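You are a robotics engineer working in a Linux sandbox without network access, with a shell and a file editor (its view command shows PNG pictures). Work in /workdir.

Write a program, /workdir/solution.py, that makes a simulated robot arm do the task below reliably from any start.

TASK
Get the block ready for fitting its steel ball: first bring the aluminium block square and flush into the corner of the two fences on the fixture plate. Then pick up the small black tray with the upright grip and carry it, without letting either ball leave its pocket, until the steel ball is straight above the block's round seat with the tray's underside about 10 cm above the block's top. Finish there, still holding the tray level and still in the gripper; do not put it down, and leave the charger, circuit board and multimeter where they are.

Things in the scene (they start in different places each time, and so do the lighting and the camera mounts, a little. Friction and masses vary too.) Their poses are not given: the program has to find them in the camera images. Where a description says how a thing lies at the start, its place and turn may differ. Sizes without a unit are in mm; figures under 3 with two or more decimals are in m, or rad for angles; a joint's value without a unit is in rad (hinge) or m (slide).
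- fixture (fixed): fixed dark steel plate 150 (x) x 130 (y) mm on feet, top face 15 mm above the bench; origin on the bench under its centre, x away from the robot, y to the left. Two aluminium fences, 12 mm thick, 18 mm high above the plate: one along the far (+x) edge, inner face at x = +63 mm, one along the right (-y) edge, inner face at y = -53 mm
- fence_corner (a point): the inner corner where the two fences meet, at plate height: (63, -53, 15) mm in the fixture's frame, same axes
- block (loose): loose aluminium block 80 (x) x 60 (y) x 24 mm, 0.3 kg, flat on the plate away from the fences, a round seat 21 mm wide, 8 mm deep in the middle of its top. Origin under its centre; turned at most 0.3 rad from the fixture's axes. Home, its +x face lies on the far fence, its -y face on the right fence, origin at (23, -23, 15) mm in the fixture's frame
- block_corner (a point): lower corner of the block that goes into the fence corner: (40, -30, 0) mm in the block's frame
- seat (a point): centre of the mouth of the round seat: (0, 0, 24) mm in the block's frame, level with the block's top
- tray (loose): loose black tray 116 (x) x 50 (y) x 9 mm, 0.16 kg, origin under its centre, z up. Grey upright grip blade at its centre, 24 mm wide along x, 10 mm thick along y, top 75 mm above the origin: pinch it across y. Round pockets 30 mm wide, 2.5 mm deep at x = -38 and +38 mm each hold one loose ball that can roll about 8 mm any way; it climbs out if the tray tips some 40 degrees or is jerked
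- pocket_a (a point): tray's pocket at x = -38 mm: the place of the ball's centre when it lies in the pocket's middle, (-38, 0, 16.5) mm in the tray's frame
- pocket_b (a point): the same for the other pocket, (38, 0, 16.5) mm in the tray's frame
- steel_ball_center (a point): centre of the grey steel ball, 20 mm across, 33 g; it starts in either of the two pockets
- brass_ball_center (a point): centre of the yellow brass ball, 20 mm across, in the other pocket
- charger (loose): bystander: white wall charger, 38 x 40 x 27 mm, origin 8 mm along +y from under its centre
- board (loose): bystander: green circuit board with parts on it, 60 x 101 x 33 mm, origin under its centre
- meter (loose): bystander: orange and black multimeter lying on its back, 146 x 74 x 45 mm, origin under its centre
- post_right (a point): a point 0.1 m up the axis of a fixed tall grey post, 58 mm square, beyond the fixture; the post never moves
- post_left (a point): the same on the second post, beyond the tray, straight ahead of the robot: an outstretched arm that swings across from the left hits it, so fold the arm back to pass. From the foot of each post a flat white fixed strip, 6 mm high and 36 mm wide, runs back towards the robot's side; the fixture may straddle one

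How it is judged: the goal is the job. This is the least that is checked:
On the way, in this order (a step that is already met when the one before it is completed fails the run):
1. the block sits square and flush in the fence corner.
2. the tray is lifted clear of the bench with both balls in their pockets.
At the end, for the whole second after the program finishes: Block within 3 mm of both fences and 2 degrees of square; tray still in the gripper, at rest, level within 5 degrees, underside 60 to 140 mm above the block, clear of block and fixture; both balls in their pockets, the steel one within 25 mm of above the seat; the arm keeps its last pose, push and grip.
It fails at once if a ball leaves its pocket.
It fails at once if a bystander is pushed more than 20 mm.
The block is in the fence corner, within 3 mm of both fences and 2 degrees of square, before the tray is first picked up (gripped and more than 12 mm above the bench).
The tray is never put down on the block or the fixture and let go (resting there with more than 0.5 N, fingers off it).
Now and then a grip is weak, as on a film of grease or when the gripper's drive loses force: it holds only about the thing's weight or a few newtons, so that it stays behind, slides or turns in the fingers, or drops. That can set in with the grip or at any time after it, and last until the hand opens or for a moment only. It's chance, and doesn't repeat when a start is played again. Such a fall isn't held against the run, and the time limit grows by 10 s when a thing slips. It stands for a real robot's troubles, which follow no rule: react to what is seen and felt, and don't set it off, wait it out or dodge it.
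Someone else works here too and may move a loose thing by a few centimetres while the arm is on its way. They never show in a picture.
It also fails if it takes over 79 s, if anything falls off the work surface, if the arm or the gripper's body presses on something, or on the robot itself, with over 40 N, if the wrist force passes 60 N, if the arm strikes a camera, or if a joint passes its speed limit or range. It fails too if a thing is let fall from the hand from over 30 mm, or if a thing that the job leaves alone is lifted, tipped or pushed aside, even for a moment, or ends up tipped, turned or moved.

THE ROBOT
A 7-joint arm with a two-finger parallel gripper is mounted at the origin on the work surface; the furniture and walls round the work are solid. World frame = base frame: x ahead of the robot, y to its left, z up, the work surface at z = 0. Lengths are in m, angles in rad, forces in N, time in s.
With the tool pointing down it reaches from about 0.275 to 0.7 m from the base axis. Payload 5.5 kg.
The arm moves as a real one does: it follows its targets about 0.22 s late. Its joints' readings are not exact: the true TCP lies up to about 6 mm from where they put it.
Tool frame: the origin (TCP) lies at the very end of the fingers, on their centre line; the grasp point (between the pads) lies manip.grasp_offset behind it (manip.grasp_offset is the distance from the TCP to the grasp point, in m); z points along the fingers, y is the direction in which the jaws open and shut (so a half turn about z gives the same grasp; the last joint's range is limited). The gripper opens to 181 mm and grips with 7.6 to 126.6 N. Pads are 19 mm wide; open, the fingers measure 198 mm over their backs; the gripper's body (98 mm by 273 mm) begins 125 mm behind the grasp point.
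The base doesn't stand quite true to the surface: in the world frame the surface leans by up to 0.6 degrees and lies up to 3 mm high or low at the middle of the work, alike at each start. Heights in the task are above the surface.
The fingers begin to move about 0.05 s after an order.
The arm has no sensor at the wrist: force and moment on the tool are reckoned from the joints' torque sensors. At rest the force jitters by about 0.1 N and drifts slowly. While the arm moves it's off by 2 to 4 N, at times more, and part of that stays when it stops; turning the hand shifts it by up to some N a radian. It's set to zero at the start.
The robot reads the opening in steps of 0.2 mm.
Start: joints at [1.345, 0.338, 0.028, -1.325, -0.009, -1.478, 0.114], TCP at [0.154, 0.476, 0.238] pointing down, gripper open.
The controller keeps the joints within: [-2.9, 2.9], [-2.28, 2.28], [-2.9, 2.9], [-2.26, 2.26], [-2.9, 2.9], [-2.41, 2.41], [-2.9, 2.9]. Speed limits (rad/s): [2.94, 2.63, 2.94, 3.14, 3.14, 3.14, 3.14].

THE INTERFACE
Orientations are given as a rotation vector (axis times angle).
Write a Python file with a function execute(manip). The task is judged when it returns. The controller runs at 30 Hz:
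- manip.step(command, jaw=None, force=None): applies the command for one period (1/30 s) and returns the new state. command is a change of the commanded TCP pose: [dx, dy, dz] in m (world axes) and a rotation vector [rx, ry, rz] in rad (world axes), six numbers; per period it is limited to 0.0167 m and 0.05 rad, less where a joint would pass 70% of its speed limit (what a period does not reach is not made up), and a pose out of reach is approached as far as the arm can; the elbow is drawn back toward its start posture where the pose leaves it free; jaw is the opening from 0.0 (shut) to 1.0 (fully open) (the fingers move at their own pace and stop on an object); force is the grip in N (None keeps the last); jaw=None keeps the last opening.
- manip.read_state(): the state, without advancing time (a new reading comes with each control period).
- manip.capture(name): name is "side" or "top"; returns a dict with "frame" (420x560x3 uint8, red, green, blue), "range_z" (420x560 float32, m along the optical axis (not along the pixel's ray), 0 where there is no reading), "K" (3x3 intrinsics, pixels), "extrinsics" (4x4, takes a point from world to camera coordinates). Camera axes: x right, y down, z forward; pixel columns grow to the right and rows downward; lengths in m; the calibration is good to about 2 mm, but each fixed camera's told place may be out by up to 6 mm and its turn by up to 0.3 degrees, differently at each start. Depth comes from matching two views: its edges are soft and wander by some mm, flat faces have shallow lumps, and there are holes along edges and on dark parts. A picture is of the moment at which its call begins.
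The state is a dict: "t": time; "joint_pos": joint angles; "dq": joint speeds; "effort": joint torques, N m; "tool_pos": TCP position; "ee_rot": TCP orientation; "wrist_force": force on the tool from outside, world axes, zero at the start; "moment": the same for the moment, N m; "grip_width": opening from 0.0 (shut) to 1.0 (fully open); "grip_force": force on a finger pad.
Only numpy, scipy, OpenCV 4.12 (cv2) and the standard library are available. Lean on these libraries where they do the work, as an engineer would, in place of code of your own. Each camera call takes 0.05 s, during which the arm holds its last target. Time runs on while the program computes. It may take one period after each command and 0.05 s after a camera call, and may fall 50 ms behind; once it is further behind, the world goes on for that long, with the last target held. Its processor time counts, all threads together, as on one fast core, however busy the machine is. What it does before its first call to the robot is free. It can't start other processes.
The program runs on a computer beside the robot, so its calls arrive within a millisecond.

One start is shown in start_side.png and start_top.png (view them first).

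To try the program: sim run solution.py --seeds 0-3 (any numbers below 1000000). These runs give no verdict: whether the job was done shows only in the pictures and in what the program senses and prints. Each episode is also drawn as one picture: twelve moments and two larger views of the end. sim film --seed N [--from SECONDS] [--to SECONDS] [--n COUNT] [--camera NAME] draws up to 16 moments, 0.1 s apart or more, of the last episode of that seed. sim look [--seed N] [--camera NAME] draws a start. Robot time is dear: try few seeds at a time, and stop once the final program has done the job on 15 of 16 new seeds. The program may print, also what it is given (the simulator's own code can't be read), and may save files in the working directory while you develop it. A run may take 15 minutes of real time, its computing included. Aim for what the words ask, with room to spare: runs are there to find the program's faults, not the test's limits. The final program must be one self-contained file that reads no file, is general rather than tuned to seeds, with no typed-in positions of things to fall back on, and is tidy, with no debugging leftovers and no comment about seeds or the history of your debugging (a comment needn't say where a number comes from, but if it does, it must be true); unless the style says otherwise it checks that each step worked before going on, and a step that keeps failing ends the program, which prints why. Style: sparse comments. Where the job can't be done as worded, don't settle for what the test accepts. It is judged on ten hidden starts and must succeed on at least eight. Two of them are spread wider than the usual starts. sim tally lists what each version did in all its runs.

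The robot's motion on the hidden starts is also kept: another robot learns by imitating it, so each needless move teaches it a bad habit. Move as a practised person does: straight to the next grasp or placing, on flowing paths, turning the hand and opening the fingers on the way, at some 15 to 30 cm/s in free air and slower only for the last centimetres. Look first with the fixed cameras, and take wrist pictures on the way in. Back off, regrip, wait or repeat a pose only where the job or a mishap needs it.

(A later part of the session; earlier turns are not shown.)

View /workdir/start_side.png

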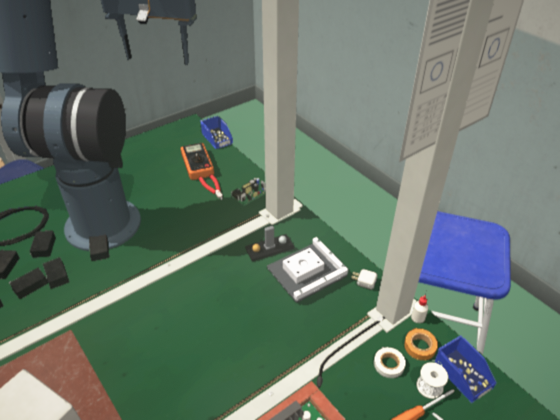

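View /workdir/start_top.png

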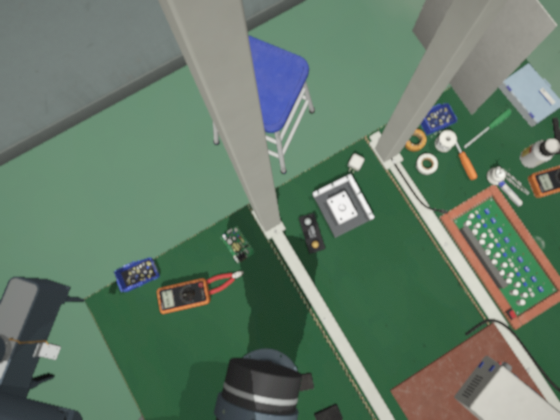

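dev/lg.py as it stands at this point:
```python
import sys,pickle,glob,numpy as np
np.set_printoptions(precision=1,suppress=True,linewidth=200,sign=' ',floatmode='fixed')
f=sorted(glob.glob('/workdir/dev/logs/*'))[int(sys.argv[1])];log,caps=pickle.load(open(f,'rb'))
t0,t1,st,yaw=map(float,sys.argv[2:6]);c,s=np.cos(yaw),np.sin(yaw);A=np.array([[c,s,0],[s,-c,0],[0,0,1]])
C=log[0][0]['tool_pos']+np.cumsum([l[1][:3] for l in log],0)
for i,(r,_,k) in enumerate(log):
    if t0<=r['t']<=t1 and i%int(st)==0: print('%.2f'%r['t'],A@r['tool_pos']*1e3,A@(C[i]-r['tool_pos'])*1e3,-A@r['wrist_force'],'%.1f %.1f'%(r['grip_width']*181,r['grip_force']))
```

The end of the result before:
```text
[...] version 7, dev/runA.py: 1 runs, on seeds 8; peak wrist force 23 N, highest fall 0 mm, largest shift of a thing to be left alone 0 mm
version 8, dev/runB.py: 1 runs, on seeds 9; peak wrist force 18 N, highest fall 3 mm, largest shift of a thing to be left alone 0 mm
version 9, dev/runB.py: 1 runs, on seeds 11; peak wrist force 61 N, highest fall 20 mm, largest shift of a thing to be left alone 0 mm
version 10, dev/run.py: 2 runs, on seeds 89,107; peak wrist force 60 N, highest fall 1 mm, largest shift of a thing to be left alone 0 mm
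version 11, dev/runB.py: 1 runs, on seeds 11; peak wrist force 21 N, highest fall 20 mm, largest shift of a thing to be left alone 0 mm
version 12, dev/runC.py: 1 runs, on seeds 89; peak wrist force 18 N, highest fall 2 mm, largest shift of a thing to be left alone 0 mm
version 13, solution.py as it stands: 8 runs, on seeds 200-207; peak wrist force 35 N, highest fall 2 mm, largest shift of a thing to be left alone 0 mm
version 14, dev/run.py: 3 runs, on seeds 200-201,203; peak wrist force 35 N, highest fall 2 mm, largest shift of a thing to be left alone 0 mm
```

```bash
cd /workdir && sed -n 355,560p dev/sol.py
```

```bash
cd /workdir && ls dev/logs | tail -30; cat /tmp/bash_jobs.*/*/stdout 2>/dev/null | grep -i "felt" | tail -12
```

```text

def arcs(start, end):
    """The straight way from start to end, and arcs that draw the hand in towards the base."""
    yield [(end, FAST)]
    u = np.linspace(0, 1, 13)[1:, None]
    first, last = np.arctan2(start[1], start[0]), np.arctan2(end[1], end[0])
    for share, radius in itertools.product((0.85, 1.0), (0.28, 0.33, 0.38, 0.43)):
        middle = start + (end - start) * (0, 0, 0.65, 0.75, 0)
        middle[:2] = radius * pose(yaw=first + share * (last - first))[:2, 0]
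        yield [(p, FAST) for p in (1 - u) ** 2 * start + 2 * u * (1 - u) * middle + u ** 2 * end]


class Arm:
    """Runs along a queue of waypoints, smoothed so that corners blend and the route can change."""

    def __init__(self, manip):
        self.manip = manip
        self.state = manip.read_state()
        self.rest = self.state["joint_pos"]
        self.sent = self.tcp()
        self.target = np.r_[self.sent[:3, 3], np.arctan2(self.sent[1, 0], self.sent[0, 0]), 0]
        self.trail = deque([self.target] * 30, 30)
        self.forces = deque([self.state["wrist_force"]] * 15, 15)
        self.pressing_until = 0.0
        self.restart(self.target)

    def restart(self, point, blend=0.5):
        self.window = np.hanning(round(blend / DT) + 2)[1:-1]
        self.recent = deque([point] * len(self.window), len(self.window))
        self.queue = deque()

    def halt(self):
        self.recent.extend([self.target] * len(self.window))
        self.queue.clear()

    def tcp(self):
        T = pose(self.state["tool_pos"])
        T[:3, :3] = Rotation.from_rotvec(self.state["ee_rot"]).as_matrix()
        return T

    def gap(self):
        return self.state["grip_width"] * JAW_SPAN

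    def force(self, count):
        return np.mean(list(self.forces)[-count:], 0)

    def head(self):
        return self.recent[-1]

    def go(self, legs, stretch=1.0):
        times, points = timed(self.head(), legs, stretch)
        at = np.linspace(0, times[-1], int(np.ceil(times[-1] / DT)) + 1)[1:]
        self.queue = deque(make_interp_spline(times, points, k=1)(at))

    def moving(self):
        return bool(self.queue) or np.ptp(self.recent, axis=0).max() > 1e-4

    def step(self, extra=(0, 0, 0), periods=1, gap=None, force=None):
        for _ in range(periods):
            self.recent.append(self.queue.popleft() if self.queue else self.head())
        change = moved(np.average(self.recent, 0, self.window), extra) - self.target
        excess = max(1, np.linalg.norm(change[:3]) / 0.016, np.linalg.norm(change[3:]) / 0.048)
        self.target = self.target + change / excess
        T = hand(self.target)
        turn = Rotation.from_matrix(T[:3, :3] @ self.sent[:3, :3].T).as_rotvec()
        self.state = self.manip.step(np.r_[T[:3, 3] - self.sent[:3, 3], turn],
                                     None if gap is None else gap / JAW_SPAN, force)
        self.sent = T
        self.trail.append(self.target)
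        self.forces.append(self.state["wrist_force"])

    def capture(self, name):
        # a capture holds the target, so get ahead first where the joints have speed to spare
        pace = np.linalg.norm(self.trail[-1] - self.trail[-2]) / DT
        if self.moving() and pace < 0.2 and np.abs(self.state["dq"]).max() < 0.7:
            self.step(periods=2)
        self.state = self.manip.read_state()
        return self.manip.capture(name)

    def wait(self, seconds):
        for _ in range(round(seconds / DT)):
            self.step()

    def finish(self):
        while self.moving():
            self.step()

    def settle(self, seconds):
        """Come to rest, and make up whatever part of an abrupt command the controller cut off."""
        self.restart(self.target)
        self.wait(seconds)
        if np.linalg.norm(self.state["tool_pos"] - self.target[:3]) > 0.005:
            self.sent = self.tcp()

    def check_bump(self):
        if self.state["t"] < self.pressing_until:
            return
        if np.linalg.norm(self.force(2) - np.median(self.forces, 0)) > BUMP_FORCE:
            self.restart(self.trail[-12])
            self.go([(self.trail[0], 0.15)])
            self.finish()
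            self.settle(2 * LAG)
            raise Retry("the hand bumped into something")

    def choose(self, posts, routes, costs, samples=28):
        """The cheapest route with room to posts and joint limits, and how much to slow each leg."""
        goals, spans, leg_of = [], [], []
        for legs in routes:
            times, points = timed(self.head(), legs)
            at = np.sort(np.r_[np.linspace(0, times[-1], samples - 2)[1:-1], times[-4:]])
            goals.append([hand(p) for p in make_interp_spline(times, points, k=1)(at)])
            spans.append(np.diff(at, prepend=0))
            leg_of.append(np.searchsorted(times[1:], at))
        q = np.tile(self.state["joint_pos"], (len(routes), 1))
        q = follow(q, hand(self.head())[None], self.rest, 0)
        room, haste = np.full(len(routes), np.inf), []
        for goal, span in zip(np.swapaxes(goals, 0, 1), np.transpose(spans)):
            before, q = q, follow(q, goal, self.rest, span[:, None])
            haste.append(np.maximum(np.abs(q - before).max(1) / np.maximum(span, 0.08) / JOINT_SPEED, 1))
            slack = np.minimum((JOINT_RANGE - np.abs(q)).min(1), -q[:, [3, 5]].max(1) - 0.3)
            room = np.minimum.reduce([room, posts.clearance(q), 0.5 * slack])
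        haste = np.transpose(haste)
        best = np.argmin(costs + haste.max(1) + 3000 * np.maximum(ROOM - room, 0) ** 2)
        print('choose', best, room[best].round(3), haste[best].max().round(2))  #D
        if room[best] < -0.005:
            raise Failure("no route passes clear of the posts")
        stretch = np.ones(len(routes[best]))
        np.maximum.at(stretch, leg_of[best], haste[best])
        return best, stretch


# ---------------------------------------------------------------- the job

class Job:
    """Poses of things are kept as the cameras see them; self.offset takes them to the arm's readings."""

    def __init__(self, manip):
        self.arm = Arm(manip)
        self.grasp_offset = manip.grasp_offset
        self.offset = np.zeros(3)
        self.tray_seen = 0.0
        self.in_hand = None
        self.survey()

    def survey(self):
        views = {name: View(self.arm.capture(name)) for name in ("top", "side")}
        self.posts = Posts(views.values())
        fixture, tray = search_bench(views["top"])
        fits = {name: Match([view], fixture_model, fixture, CAMERA_ERROR) for name, view in views.items()}
        if not all(fit.good for fit in fits.values()):
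            raise Failure("the fixture was not found")
        top, side = fits["top"].pose, fits["side"].pose
        self.fixture = pose(0.6 * top[:3, 3] + 0.4 * side[:3, 3], (yaw_of(top) + yaw_of(side)) / 2)
        self.home = self.fixture @ pose(BLOCK_HOME)
        # each camera is shifted so that it sees the fixture where both together put it
        self.shifts = {name: pose(self.fixture[:3, 3] - fit.pose[:3, 3]) for name, fit in fits.items()}
        views = [view.moved(self.shifts[name]) for name, view in views.items()]
        self.block, self.tray = self.fixture @ pose(PLATE_Z * UP), self.shifts["top"] @ tray
        if not (self.find_block(views) and self.find_tray(views)):
            raise Failure("the block or the tray was not found")
        print('shifts', self.shifts['top'][:2,3], self.fixture[:2,3], self.tray[:2,3])  #D

    def look(self, name):
        return View(self.arm.capture(name)).moved(self.shifts[name])

    def look_held(self, name):
        """A view in the frame that the held tray has as long as it does not slip."""
        return self.look(name).moved(np.linalg.inv(self.held_tray()))

    @staticmethod
    def tray_views(look, tray):
        """The side view, and the top view too if the hand hides much of the tray."""
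        side = look("side")
        hidden = Match([side], tray_edges, tray, [HERE[None]]).seen < 0.5
        return [side, look("top")] if hidden else [side]

    def find_block(self, views):
        rough = Match(views, block_model, self.block, NEAR)
        fine = Match(views, block_holes, rough.pose, FINE)
        found = rough.quality > 0.35 and fine.quality > 0.45 and fine.seen > 0.65
        d=np.linalg.inv(self.home)@fine.pose;print('%.2f'%self.arm.state['t'], 'B q %.2f %.2f seen %.2f moved %.1f'%(rough.quality, fine.quality, fine.seen, np.linalg.norm((fine.pose-self.block)[:3,3])*1e3), (d[:2,3]*1e3).round(1), np.degrees(yaw_of(d)).round(1))  #D
        if found:
            self.block = fine.pose
        return found

    def find_tray(self, views):
        """Take a new pose for the tray if it has moved or is in better view than before."""
        rough = Match(views, tray_model, self.tray, NEAR)
        fine = Match(views, tray_edges, rough.pose, FINE)
        shifted = rough.beats(Match(views, tray_model, self.tray, UNMOVED))
        d=np.linalg.inv(self.tray)@fine.pose;print('%.2f'%self.arm.state['t'], 'T q %.2f %.2f seen %.2f gain %.2f'%(rough.quality, fine.quality, fine.seen, rough.merit-Match(views, tray_model, self.tray, UNMOVED).merit), (d[:2,3]*1e3).round(1), np.degrees(yaw_of(d)).round(1))  #D
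        found = rough.quality > 0.33 and rough.seen > 0.45
        if found and (shifted or fine.seen > self.tray_seen):
            self.tray, self.tray_seen = fine.pose, fine.seen
        return found

    def block_is_home(self):
        T = np.linalg.inv(self.home) @ self.block
        return T[0, 3] > -0.0025 and T[1, 3] < 0.0025 and abs(yaw_of(T)) < np.radians(1.7)

    def has_moved(self, now, aimed):
        """Whether the aim is out of date; a hand on its way down to the old place is stopped."""
        shift = np.linalg.norm(now[:3, 3] - aimed[:3, 3]) + 0.05 * abs(wrap(yaw_of(now) - yaw_of(aimed)))
        if shift > 0.008 and self.arm.head()[2] < min(self.arm.target[2], CLEAR_Z - 0.02):
            self.arm.halt()
        return shift > 0.004
```

```text
219972777.pkl
220018017.pkl
220081943.pkl
```

```bash
cd /workdir && cat > dev/yaw.py <<'E'
import sys,pickle,glob,numpy as np
sys.path.insert(0,'/workdir/dev')
import sol
for f in sorted(glob.glob('/workdir/dev/logs/*'))[-int(sys.argv[1]):]:
    log,caps=pickle.load(open(f,'rb'))
    c=dict(caps[0][2]); c['range_z']=c['range_z'].astype(np.float32)
    v=sol.View(c); fx,_=sol.search_bench(v); m=sol.Match([v],sol.fixture_model,fx,sol.CAMERA_ERROR)
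    print(f, '%.3f'%sol.yaw_of(m.pose), m.pose[:2,3].round(3))
E
python3 dev/yaw.py 3
```

```text
/workdir/dev/logs/219972777.pkl 0.554 [ 0.374 -0.423]
/workdir/dev/logs/220018017.pkl 0.384 [ 0.507 -0.384]
/workdir/dev/logs/220081943.pkl 0.680 [ 0.407 -0.379]
```

```bash
cd /workdir && python3 dev/lg.py -3 4.5 9.5 2 0.554; echo; python3 dev/lg.py -2 4.5 9.5 2 0.384;  echo; python3 dev/lg.py -1 4.5 9.5 2 0.680
```

```text
4.50 [  43.5  520.6   49.8] [  6.4   4.5 -21.2] [-0.3  0.1 -1.0] 48.0 0.0
4.57 [  45.2  521.4   42.9] [  8.7   7.7 -17.0] [-0.3  0.2  2.1] 48.0 0.0
4.63 [  48.1  523.0   37.0] [  9.9  10.0 -12.5] [ 0.5 -0.1  0.7] 48.0 0.0
4.70 [  51.9  524.8   31.9] [ 9.8 11.9 -7.8] [ 0.1  0.4  0.5] 48.0 0.0
4.77 [  55.2  525.0   27.1] [ 9.7 14.7 -3.1] [-2.1  0.8  1.5] 48.0 0.0
4.83 [  58.1  526.4   24.0] [ 9.4 15.6 -0.0] [-2.0  2.3  2.4] 48.0 0.0
4.90 [  61.3  531.0   23.3] [  8.2  12.9   0.7] [-1.1  0.9  2.3] 48.0 0.0
4.97 [  64.4  535.7   23.7] [ 6.8  9.8  0.3] [ 0.2 -0.2  1.5] 48.0 0.2
5.03 [  67.1  539.2   24.0] [ 5.4  7.6 -0.0] [ 0.6  0.6  1.5] 48.0 0.2
5.10 [  69.2  541.6   24.2] [ 4.4  6.2 -0.2] [-0.2  0.6  1.0] 48.0 0.2
5.17 [  70.9  543.9   24.3] [ 3.7  4.8 -0.3] [-1.6 -0.4 -0.1] 48.0 0.2
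5.23 [  72.2  545.5   24.4] [ 3.0  4.0 -0.4] [-3.0 -0.3  0.9] 48.0 0.2
5.30 [  73.3  546.7   24.3] [ 2.5  3.6 -0.3] [-2.5 -0.1  0.8] 48.0 0.2
5.37 [  74.2  547.6   24.0] [ 2.1  3.4  0.0] [-1.0 -1.1  0.4] 48.0 0.3
5.43 [  74.9  548.4   23.6] [ 1.8  3.5  0.3] [-1.1 -0.9  0.6] 48.0 0.3
5.50 [  75.5  549.1   23.3] [ 1.5  3.6  0.7] [-0.8 -1.2  0.3] 48.0 0.3
5.57 [  76.0  549.8   22.9] [ 1.2  3.7  1.1] [-0.0 -1.8 -0.4] 48.0 0.3
5.63 [  76.4  550.4   22.5] [ 1.1  3.8  1.4] [ 0.7 -1.1 -0.3] 48.0 0.3
5.70 [  76.7  551.1   22.2] [ 0.9  4.0  1.8] [ 0.9 -0.2  0.1] 48.0 0.4
5.77 [  77.0  551.8   22.1] [ 0.8  4.0  1.9] [ 0.5 -0.2 -0.1] 48.0 0.4
5.83 [  77.3  552.9   22.6] [ 0.6  3.8  1.4] [-0.1  0.3  1.1] 48.0 0.2
5.90 [  77.6  554.0   23.2] [ 0.4  3.4  0.8] [ 0.1  1.6  1.2] 48.0 0.2
5.97 [  77.9  555.0   23.7] [ 0.1  3.2  0.3] [-0.6  3.0  1.6] 48.0 0.7
6.03 [  78.1  555.9   24.0] [-0.0  3.1 -0.0] [-0.8  2.3  0.8] 48.0 0.8
6.10 [  78.2  556.9   24.2] [-0.1  3.0 -0.2] [-0.4  1.1  0.4] 48.0 0.5
6.17 [  78.3  557.5   24.2] [-0.1  3.1 -0.2] [-0.3  5.8  1.2] 48.0 2.8
6.23 [  78.3  557.8   23.9] [-0.1  0.0  0.1] [-0.2 11.6 -4.3] 48.0 5.6
6.30 [  78.3  558.0   23.8] [ 0.7 -0.9  0.2] [ 1.2 17.2 -8.0] 48.0 8.5
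6.37 [  78.4  558.3   24.2] [ 2.3 -1.0 -0.2] [  3.8  25.9   2.0] 48.2 13.3
6.43 [  78.5  558.5   24.9] [ 3.7 -0.8 -0.9] [  6.7  31.1   3.2] 48.2 15.6
6.50 [  79.4  558.3   25.3] [ 2.8 -0.7 -1.3] [  5.7  22.3   4.2] 48.2 11.1
6.57 [  80.7  558.2   25.7] [ 2.5 -0.8 -1.7] [  4.9  20.2   3.8] 48.2 10.4
6.63 [  81.7  558.2   25.8] [ 2.3 -0.8 -1.8] [  5.8  20.6   3.4] 48.2 10.8
6.70 [  82.5  558.2   25.7] [ 1.8 -0.8 -1.7] [  5.8  19.7   4.0] 48.2 10.5
6.77 [  83.3  558.2   25.7] [ 1.7 -0.8 -1.7] [  5.6  19.7   4.4] 48.2 10.4
6.83 [  84.0  558.2   25.7] [ 1.8 -0.8 -1.7] [  6.4  19.9   4.7] 48.2 10.3
6.90 [  84.7  558.2   25.7] [ 1.6 -0.8 -1.7] [  5.6  20.4   4.2] 48.2 10.3
6.97 [  85.4  558.2   25.7] [ 1.8 -0.8 -1.7] [  5.7  20.2   3.4] 48.2 10.3
7.03 [  86.0  558.2   25.7] [ 1.8 -0.8 -1.7] [  5.2  19.5   2.6] 48.2 10.3
7.10 [  86.7  558.2   25.7] [ 1.9 -0.8 -1.7] [  4.8  19.5   3.0] 48.2 10.3
7.17 [  87.4  558.2   25.7] [ 1.9 -0.8 -1.7] [  5.3  19.4   3.3] 48.2 10.3
7.23 [  88.2  558.2   25.7] [ 1.9 -0.8 -1.7] [  5.1  19.7   3.1] 48.2 10.2
7.30 [  88.9  558.1   25.7] [ 1.9 -0.8 -1.7] [  5.5  20.3   2.1] 48.2 10.2
7.37 [  89.6  558.1   25.7] [ 1.8 -0.8 -1.7] [  5.3  20.0   1.9] 48.2 10.2
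7.43 [  90.4  558.1   25.7] [ 1.8 -0.8 -1.7] [  5.6  19.8   1.3] 48.2 10.2
7.50 [  91.1  558.1   25.7] [ 1.8 -0.8 -1.7] [  5.3  20.1   1.4] 48.2 10.2
7.57 [  91.8  558.1   25.7] [ 1.9 -0.8 -1.7] [  5.1  19.6   1.4] 48.2 10.2
7.63 [  92.5  558.1   25.7] [ 1.9 -0.8 -1.7] [  5.1  19.4   1.3] 48.2 10.2
7.70 [  93.2  558.1   25.7] [ 1.9 -0.8 -1.7] [  5.1  19.2   1.4] 48.2 10.2
7.77 [  94.0  558.1   25.7] [ 1.9 -0.8 -1.7] [  4.8  18.9   1.9] 48.2 10.2
7.83 [  94.7  558.1   25.7] [ 2.0 -0.8 -1.7] [  4.8  19.2   1.9] 48.2 10.2
7.90 [  95.5  558.1   25.7] [ 2.0 -0.8 -1.7] [  4.5  19.3   1.7] 48.2 10.2
7.97 [  96.2  558.1   25.7] [ 2.0 -0.8 -1.7] [  4.3  19.9   1.7] 48.2 10.2
8.03 [  97.0  558.1   25.7] [ 2.1 -0.8 -1.7] [  3.9  19.6   2.3] 48.2 10.2
8.10 [  97.7  558.1   25.7] [ 2.2 -0.8 -1.7] [  4.0  19.9   1.2] 48.2 10.2
8.17 [  98.4  558.1   25.7] [ 2.2 -0.8 -1.7] [  3.9  19.9   0.9] 48.2 10.3
8.23 [  99.0  558.1   25.7] [ 2.2 -0.8 -1.7] [  4.5  19.7   1.5] 48.2 10.3
8.30 [  99.7  558.1   25.7] [ 2.1 -0.8 -1.7] [  4.7  20.4   0.6] 48.2 10.3
8.37 [ 100.2  558.1   25.7] [ 2.3 -0.8 -1.7] [  7.6  20.7   1.0] 48.0 10.4
8.43 [ 100.3  558.0   25.7] [ 1.5 -0.8 -1.7] [ 10.0  20.4   0.4] 48.0 10.4
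8.50 [ 100.4  558.0   25.7] [-2.2 -2.1 -0.0] [ 11.9  20.5   0.4] 48.0 10.3
8.57 [ 100.4  558.0   25.7] [-2.4 -2.3  0.0] [ 10.2  19.2   1.7] 48.0 9.7
8.63 [ 100.2  558.0   26.1] [-2.9 -2.9 -0.0] [  4.4  16.8   2.5] 48.0 8.6
8.70 [ 100.0  557.9   26.8] [-4.1 -4.3  0.3] [  0.4  15.5   2.0] 48.0 8.1
8.77 [  99.8  557.9   27.6] [-5.9 -6.2  2.4] [-3.1 13.6  1.5] 48.0 7.0
8.83 [  99.3  557.7   28.6] [-7.3 -8.0  7.0] [-5.7  9.1  0.5] 48.0 4.9
8.90 [  98.0  557.7   30.5] [-7.4 -9.4 13.9] [-3.7  8.1  1.7] 48.0 4.2
8.97 [  96.3  557.9   33.8] [ -6.4 -10.2  21.8] [-3.6  5.2  2.1] 48.0 2.9
9.03 [  94.7  557.0   39.2] [-4.7 -9.8 28.8] [-1.5 -2.9  1.8] 48.0 0.0
9.10 [  93.4  552.4   45.8] [-2.0 -6.3 34.0] [-0.9 -2.5  1.4] 48.0 0.0
9.17 [  92.7  547.9   54.2] [ 2.5 -4.8 35.0] [-0.8 -0.9  2.2] 48.0 0.0
9.23 [  92.7  547.1   65.2] [ 9.6 -9.4 30.3] [-1.7 -2.0  0.4] 48.0 0.0
9.30 [  92.6  546.8   76.3] [ 19.7 -16.9  22.4] [-0.2 -2.1 -0.2] 48.0 0.0
9.37 [  94.0  544.2   85.5] [ 30.5 -23.9  14.3] [-0.1 -1.7  1.5] 43.9 0.0
9.43 [ 100.6  541.6   93.7] [ 37.1 -31.5   6.3] [ 2.4 -2.9 -0.7] 41.0 0.0
9.50 [ 111.2  537.3   99.6] [ 39.9 -37.7   0.4] [ 1.5 -2.2 -0.6] 40.3 0.0

4.52 [ 268.8  511.8   36.8] [ 10.5  10.3 -12.2] [-2.7  0.0 -2.3] 48.0 0.0
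4.58 [ 270.9  511.8   30.7] [12.3 14.4 -6.6] [-2.7 -2.5 -3.2] 48.0 0.0
4.65 [ 274.2  512.3   25.9] [12.7 17.9 -1.9] [-1.3  0.5 -1.7] 48.0 0.0
4.72 [ 278.2  516.7   24.1] [11.7 17.0 -0.1] [-2.2  0.7 -1.2] 48.0 0.0
4.78 [ 282.3  522.5   24.0] [10.0 14.5 -0.0] [-4.1 -0.8 -1.4] 48.0 0.0
4.85 [ 286.0  527.6   24.2] [ 8.3 12.0 -0.2] [-2.8 -0.7 -2.9] 48.0 0.1
4.92 [ 289.0  532.0   24.3] [ 6.8  9.7 -0.3] [-3.4 -1.4 -0.4] 48.0 0.1
4.98 [ 291.5  535.9   24.4] [ 5.6  7.6 -0.4] [-2.8  0.3 -1.4] 48.0 0.2
5.05 [ 293.6  539.2   24.5] [ 4.6  5.7 -0.5] [-2.6 -0.0 -1.6] 48.0 0.2
5.12 [ 295.2  541.9   24.6] [ 3.8  4.2 -0.6] [-3.1 -0.3 -1.5] 48.0 0.2
5.18 [ 296.6  543.7   24.6] [ 3.1  3.3 -0.6] [-1.9 -0.4 -2.3] 48.0 0.3
5.25 [ 297.7  544.8   24.6] [ 2.5  3.0 -0.6] [-2.1  0.2 -2.8] 48.0 0.3
5.32 [ 298.7  545.9   24.6] [ 2.0  2.7 -0.6] [-1.1  0.5 -2.4] 48.0 0.3
5.38 [ 299.4  546.8   24.6] [ 1.6  2.6 -0.6] [-1.1  0.3 -2.1] 48.0 0.3
5.45 [ 300.1  547.6   24.6] [ 1.2  2.6 -0.6] [-1.8  1.7 -2.8] 48.0 0.3
5.52 [ 300.6  548.2   24.6] [ 1.0  2.8 -0.6] [-1.5  2.0 -2.3] 48.0 0.3
5.58 [ 301.1  548.9   24.5] [ 0.7  2.9 -0.5] [-1.8  2.1 -3.0] 48.0 0.3
5.65 [ 301.4  549.5   24.5] [ 0.5  3.1 -0.5] [-2.7  1.7 -3.4] 48.0 0.3
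5.72 [ 301.7  550.1   24.4] [ 0.4  3.3 -0.4] [-3.1  1.5 -2.6] 48.0 0.3
5.78 [ 301.9  550.8   24.4] [ 0.2  3.4 -0.4] [-2.7  1.0 -1.9] 48.0 0.3
5.85 [ 302.1  551.5   24.3] [ 0.1  3.5 -0.3] [-2.2  0.3 -2.2] 48.0 0.3
5.92 [ 302.3  552.1   24.3] [ 0.1  3.7 -0.3] [-1.8  0.5 -2.1] 48.0 0.3
5.98 [ 302.4  552.8   24.3] [-0.0  3.8 -0.3] [-1.9  0.8 -2.0] 48.0 0.3
6.05 [ 302.5  553.6   24.2] [-0.0  3.8 -0.2] [-2.4  0.5 -1.9] 48.0 0.3
6.12 [ 302.6  554.3   24.2] [-0.1  3.9 -0.2] [-2.6  0.4 -2.7] 48.0 0.3
6.18 [ 302.6  555.2   24.2] [-0.1  3.8 -0.2] [-2.9  0.1 -2.8] 48.0 0.4
6.25 [ 302.8  556.1   24.2] [-0.2  3.7 -0.2] [-3.5  3.0 -3.6] 48.0 1.7
6.32 [ 303.0  556.6   24.1] [-0.5  1.4 -0.1] [-3.9  3.1 -4.3] 48.0 1.7
6.38 [ 303.2  557.1   24.1] [-0.6  1.1 -0.1] [-4.0  5.5 -6.5] 48.0 3.5
6.45 [ 303.4  557.3   23.8] [-0.9  0.0  0.2] [-2.8  8.3 -9.5] 48.0 4.5
6.52 [ 303.8  557.6   23.6] [-0.4 -0.9  0.4] [ -1.3  11.3 -11.8] 48.0 5.8
6.58 [ 304.2  557.8   23.4] [ 0.8 -0.9  0.6] [  0.4  13.6 -13.1] 48.0 7.3
6.65 [ 304.7  558.1   23.3] [ 1.8 -0.9  0.7] [  2.8  15.7 -15.3] 48.0 9.1
6.72 [ 305.3  558.2   23.1] [ 2.1 -0.9  0.9] [  3.8  16.8 -17.0] 48.0 10.0
6.78 [ 306.1  558.3   23.0] [ 1.6 -0.9  1.0] [  4.5  17.3 -17.5] 48.0 10.4
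6.85 [ 306.9  558.4   22.9] [ 1.2 -0.8  1.1] [  5.9  17.1 -17.7] 48.0 10.7
6.92 [ 307.8  558.4   22.8] [ 0.7 -0.8  1.2] [  5.7  15.9 -17.8] 48.2 10.8
6.98 [ 308.8  558.4   22.8] [ 0.6 -0.8  1.2] [  4.8  16.2 -13.9] 48.2 10.7
7.05 [ 309.5  558.4   22.9] [ 0.7 -0.8  1.1] [  4.4  16.0 -12.6] 48.2 10.8
7.12 [ 310.1  558.4   22.9] [ 0.8 -0.8  1.2] [  3.9  16.0 -15.4] 48.2 10.9
7.18 [ 310.6  558.4   22.8] [ 1.1 -0.8  1.2] [  4.7  16.4 -17.7] 48.2 11.2
7.25 [ 311.3  558.4   22.8] [ 1.1 -0.8  1.2] [  4.5  15.6 -15.7] 48.2 11.1
7.32 [ 312.0  558.4   22.8] [ 1.1 -0.8  1.2] [  4.2  15.3 -16.0] 48.2 11.1
7.38 [ 312.8  558.4   22.8] [ 1.1 -0.8  1.2] [  5.0  15.3 -16.8] 48.2 11.2
7.45 [ 313.5  558.4   22.8] [ 1.0 -0.8  1.2] [  5.5  15.3 -16.5] 48.2 11.2
7.52 [ 314.3  558.4   22.8] [ 0.9 -0.8  1.2] [  5.1  16.0 -17.2] 48.2 11.2
7.58 [ 315.0  558.4   22.8] [ 1.0 -0.8  1.2] [  4.6  16.1 -17.8] 48.2 11.2
7.65 [ 315.7  558.3   22.8] [ 1.0 -0.8  1.2] [  5.1  16.3 -17.2] 48.2 11.2
7.72 [ 316.4  558.3   22.8] [ 1.0 -0.8  1.2] [  5.2  15.9 -17.2] 48.2 11.2
7.78 [ 317.0  558.3   22.8] [ 1.0 -0.8  1.2] [  4.4  16.1 -16.7] 48.2 11.3
7.85 [ 317.7  558.3   22.8] [ 1.1 -0.8  1.2] [  5.1  16.9 -16.5] 48.2 11.3
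7.92 [ 318.3  558.3   22.8] [ 1.0 -0.8  1.2] [  5.2  18.1 -17.5] 48.2 11.4
7.98 [ 319.0  558.3   22.8] [ 1.1 -0.8  1.2] [  5.1  18.8 -17.0] 48.2 11.5
8.05 [ 319.6  558.3   22.8] [ 1.1 -0.8  1.2] [  5.6  18.5 -17.8] 48.2 12.2
8.12 [ 319.7  558.3   22.7] [ 0.8 -0.8  1.3] [ 10.2  19.1 -21.4] 48.2 13.5
8.18 [ 319.8  558.3   22.7] [-2.7 -1.6  0.0] [ 13.1  20.3 -22.9] 48.2 14.5
8.25 [ 319.8  558.3   22.6] [-3.2 -1.9  0.3] [  9.2  19.6 -24.3] 48.2 13.7
8.32 [ 319.7  558.4   22.5] [-4.3 -2.8  0.9] [  4.2  17.2 -23.6] 48.2 12.2
8.38 [ 319.6  558.3   22.6] [-6.3 -4.0  2.7] [  0.2  13.8 -19.3] 48.2 10.2
8.45 [ 319.3  558.2   22.8] [-8.5 -5.3  6.7] [-5.4  7.7 -8.4] 48.2 6.7
8.52 [ 317.9  557.6   23.3] [-9.2 -6.0 13.4] [-5.2  0.7  0.7] 48.0 3.3
8.58 [ 315.7  557.6   25.2] [-8.2 -6.7 21.6] [-3.6  1.8  1.4] 48.0 2.8
8.65 [ 313.7  556.6   29.4] [-6.7 -6.0 29.5] [-1.8 -2.9 -0.4] 48.0 0.0
8.72 [ 313.2  553.6   36.6] [-6.0 -3.6 34.9] [-2.9 -2.3 -1.9] 48.0 0.0
8.78 [ 311.2  550.3   45.5] [-3.0 -2.4 37.3] [-3.0 -1.8 -1.3] 48.0 0.0
8.85 [ 307.7  547.9   55.3] [ 3.0 -4.7 36.1] [-2.1 -1.0 -1.2] 48.0 0.0
8.92 [ 306.5  547.5   66.6] [  8.2 -12.3  30.1] [-3.0 -2.6 -1.3] 48.0 0.0
8.98 [ 307.8  546.4   77.7] [ 12.5 -22.2  21.5] [-3.7 -0.4 -0.6] 47.3 0.0
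9.05 [ 309.7  546.8   89.2] [ 17.1 -35.5  10.7] [-3.6 -3.9 -3.3] 42.0 0.0
9.12 [ 313.7  540.2   96.5] [ 20.0 -42.4   3.5] [-3.9 -6.1 -2.9] 40.5 0.0
9.18 [ 319.1  527.9   99.4] [ 21.5 -43.7   0.6] [-0.9 -1.6 -3.4] 40.0 0.0
9.25 [ 325.6  515.1  101.0] [ 21.9 -44.5  -1.0] [-3.0 -2.1 -3.3] 40.0 0.0
9.37 [ 337.0  492.2  102.4] [ 17.2 -34.8  -2.4] [-4.5 -0.7 -2.6] 40.8 0.0
9.48 [ 345.8  474.7  103.3] [ 13.9 -28.5  -3.3] [-4.3 -2.1 -2.2] 47.3 0.0

4.53 [  34.4  524.2   39.6] [  8.4   9.1 -14.5] [-1.1  2.7  1.7] 48.0 0.0
4.60 [  37.7  526.4   34.4] [  7.7  10.7 -10.1] [-0.9  3.9  2.1] 48.0 0.0
4.67 [  41.4  527.5   29.4] [ 6.1 12.6 -5.4] [-3.3  4.2  2.0] 48.0 0.0
4.73 [  43.5  527.6   25.2] [ 5.6 15.0 -1.2] [-1.7  3.9  1.4] 48.0 0.0
4.80 [  45.5  530.5   23.4] [  5.0  14.0   0.6] [-1.8  4.0  1.1] 48.0 0.0
4.87 [  47.4  535.4   23.4] [  4.2  10.8   0.6] [-0.7  2.8  1.1] 48.0 0.0
4.93 [  49.1  539.5   23.9] [ 3.4  7.9  0.1] [-1.2  2.4  1.1] 48.0 0.0
5.00 [  50.4  542.3   24.2] [ 2.8  6.2 -0.2] [-1.5  4.1  2.0] 48.0 0.3
5.07 [  51.5  544.3   24.3] [ 2.3  5.1 -0.3] [-1.8  3.5  3.1] 48.0 0.2
5.13 [  52.4  545.8   24.3] [ 1.8  4.4 -0.3] [-0.3  3.5  2.6] 48.0 0.2
5.20 [  53.1  547.1   24.2] [ 1.5  3.8 -0.2] [ 0.1  5.0  1.8] 48.0 0.3
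5.27 [  53.6  548.3   24.0] [ 1.3  3.5  0.0] [-0.1  5.3  0.8] 48.0 0.4
5.33 [  54.1  549.1   23.6] [ 1.1  3.5  0.4] [-0.2  4.9  0.1] 48.0 0.5
5.40 [  54.5  549.8   23.3] [ 0.9  3.6  0.7] [-0.8  5.0  0.5] 48.0 0.6
5.47 [  54.8  550.5   22.9] [ 0.8  3.7  1.1] [-1.2  5.2  0.2] 48.0 0.6
5.53 [  55.0  551.1   22.5] [ 0.7  3.8  1.5] [-1.8  4.9  0.2] 48.0 0.6
5.60 [  55.2  551.8   22.2] [ 0.5  4.0  1.8] [-1.9  4.8  0.4] 48.0 0.6
5.67 [  55.4  552.6   22.2] [ 0.4  4.0  1.8] [-1.5  4.4  0.7] 48.0 0.5
5.73 [  55.7  553.6   22.6] [ 0.3  3.7  1.4] [-1.0  3.6  1.5] 48.0 0.3
5.80 [  55.9  554.8   23.2] [ 0.1  3.4  0.8] [-0.2  3.4  2.0] 48.0 0.3
5.87 [  56.0  555.9   23.7] [ 0.0  3.1  0.3] [-0.2  3.9  2.3] 48.0 0.3
5.93 [  56.1  556.9   24.1] [-0.1  2.9 -0.1] [-0.7  3.4  2.2] 48.0 0.3
6.00 [  56.2  557.8   24.3] [-0.1  2.8 -0.3] [-0.9  4.0  2.2] 48.0 0.3
6.07 [  56.3  558.6   24.3] [-0.2  2.8 -0.3] [-1.5  3.7  2.0] 48.0 0.3
6.13 [  56.3  559.4   24.3] [-0.2  2.7 -0.3] [-0.9  3.8  1.6] 48.0 0.3
6.20 [  56.3  560.3   24.3] [-0.2  2.7 -0.3] [-1.1  3.1  1.9] 48.0 0.4
6.27 [  56.4  561.1   24.3] [-0.3  2.7 -0.3] [-1.6  5.4  2.1] 48.0 0.8
6.33 [  56.5  561.7   24.2] [-0.4  2.9 -0.2] [-2.6  9.2  1.4] 48.0 2.6
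6.40 [  56.7  562.2   24.1] [-0.5 -0.0 -0.1] [-3.7 14.4 -3.0] 48.0 5.3
6.47 [  56.8  562.5   23.9] [ 0.2 -0.9  0.1] [-3.4 18.3 -5.3] 48.0 7.2
6.53 [  57.2  562.8   24.3] [ 1.5 -1.0 -0.3] [-2.8 22.8  2.7] 48.2 9.5
6.60 [  57.5  563.2   25.0] [ 2.6 -1.0 -1.0] [  1.3  32.8   5.7] 48.2 14.8
6.67 [  57.7  563.1   25.3] [ 3.4 -0.7 -1.3] [  4.7  28.4   4.0] 48.2 13.9
6.73 [  58.4  563.1   25.6] [ 2.4 -0.8 -1.6] [  4.4  26.8   2.7] 48.2 13.4
6.80 [  59.4  563.0   25.7] [ 2.1 -0.8 -1.7] [  4.6  25.4   3.1] 48.2 12.8
6.87 [  60.3  563.0   25.8] [ 1.8 -0.8 -1.8] [  4.5  24.9   3.3] 48.2 12.7
6.93 [  60.9  563.0   25.8] [ 1.7 -0.8 -1.8] [  4.8  25.2   3.4] 48.2 12.6
7.00 [  61.4  563.0   25.8] [ 1.7 -0.8 -1.8] [  4.6  25.1   3.3] 48.2 12.5
7.07 [  62.0  563.0   25.8] [ 1.7 -0.8 -1.8] [  4.4  25.5   3.3] 48.2 12.5
7.13 [  62.5  563.0   25.8] [ 1.8 -0.8 -1.8] [  4.5  25.1   3.1] 48.2 12.5
7.20 [  63.1  563.0   25.8] [ 1.8 -0.8 -1.8] [  4.3  24.8   3.4] 48.2 12.5
7.27 [  63.6  563.0   25.8] [ 1.8 -0.8 -1.8] [  4.2  24.8   3.7] 48.2 12.5
7.33 [  64.2  563.0   25.8] [ 1.8 -0.8 -1.8] [  4.2  24.6   4.3] 48.2 12.5
7.40 [  64.8  563.0   25.8] [ 1.8 -0.8 -1.8] [  3.9  25.1   4.0] 48.2 12.5
7.47 [  65.3  562.9   25.8] [ 1.8 -0.8 -1.8] [  4.5  24.5   4.3] 48.2 12.5
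7.53 [  65.9  562.9   25.8] [ 1.7 -0.8 -1.8] [  4.8  24.3   3.3] 48.2 12.5
7.60 [  66.5  562.9   25.8] [ 1.7 -0.8 -1.8] [  4.9  24.7   3.8] 48.2 12.5
7.67 [  67.1  562.9   25.8] [ 1.7 -0.8 -1.8] [  4.8  25.1   3.9] 48.2 12.5
7.73 [  67.6  562.9   25.8] [ 1.7 -0.8 -1.8] [  4.4  25.1   3.7] 48.2 12.5
7.80 [  68.1  562.9   25.8] [ 1.7 -0.8 -1.8] [  4.7  25.1   3.6] 48.2 12.5
7.87 [  68.7  562.9   25.8] [ 1.7 -0.8 -1.8] [  4.7  25.1   3.5] 48.2 12.5
7.93 [  69.2  562.9   25.8] [ 1.7 -0.8 -1.8] [  4.6  25.0   3.4] 48.2 12.5
8.00 [  69.8  562.9   25.8] [ 1.7 -0.8 -1.8] [  4.5  24.8   3.4] 48.2 12.5
8.07 [  70.4  562.9   25.8] [ 1.8 -0.8 -1.8] [  4.2  24.0   3.8] 48.2 12.5
8.13 [  70.9  562.9   25.8] [ 1.8 -0.8 -1.8] [  4.4  23.3   3.5] 48.2 12.5
8.20 [  71.5  562.9   25.8] [ 1.8 -0.8 -1.8] [  4.5  23.6   3.8] 48.2 12.5
8.27 [  72.1  562.9   25.8] [ 1.7 -0.8 -1.8] [  4.7  23.8   3.7] 48.2 12.5
8.33 [  72.6  562.8   25.8] [ 1.7 -0.8 -1.8] [  4.6  23.9   3.0] 48.2 12.5
8.40 [  73.2  562.8   25.8] [ 1.7 -0.8 -1.8] [  4.4  24.0   3.1] 48.2 12.5
8.47 [  73.5  562.8   25.8] [ 1.8 -0.8 -1.8] [  8.4  23.8   2.8] 48.2 13.4
8.53 [  73.6  562.8   25.8] [-2.2 -2.1  0.0] [  9.7  23.8   2.7] 48.2 13.7
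8.60 [  73.6  562.8   25.8] [-2.3 -2.3  0.0] [  9.4  22.3   3.5] 48.2 13.2
8.67 [  73.5  562.8   26.2] [-2.9 -2.9 -0.1] [  3.9  18.9   4.9] 48.2 11.1
8.73 [  73.3  562.8   26.9] [-4.2 -4.4  0.3] [  0.0  17.7   5.7] 48.2 9.9
8.80 [  73.1  562.7   27.7] [-5.9 -6.2  2.4] [-1.7 14.9  5.7] 48.2 8.2
8.87 [  72.4  562.6   28.7] [-7.1 -8.1  7.0] [-2.7 12.3  4.8] 48.2 6.7
8.93 [  70.8  562.7   30.6] [-7.0 -9.6 13.8] [-2.4 11.3  5.2] 48.2 5.8
9.00 [  69.0  562.9   34.0] [ -5.9 -10.5  21.7] [-0.9  7.9  6.0] 48.2 4.3
9.07 [  67.3  561.8   39.3] [-4.2 -9.7 28.7] [-0.9  2.2  2.5] 48.0 0.0
9.13 [  66.2  556.9   45.9] [-2.1 -6.0 33.9] [-0.9  3.2  3.9] 48.0 0.0
9.20 [  65.7  552.4   54.3] [ 1.2 -4.5 34.9] [-0.9  4.5  4.0] 48.0 0.0
9.27 [  65.6  551.4   65.2] [ 6.3 -9.2 30.3] [-1.3  2.9  3.9] 48.0 0.0
9.33 [  65.7  550.8   76.3] [ 13.5 -16.6  22.5] [-1.7  3.1  0.5] 48.0 0.0
9.40 [  67.0  548.0   85.4] [ 21.0 -23.6  14.4] [ 0.3  4.0  1.0] 43.9 0.0
9.47 [  71.4  545.6   93.7] [ 26.2 -31.8   6.3] [-0.5  2.4 -0.4] 41.0 0.0
```

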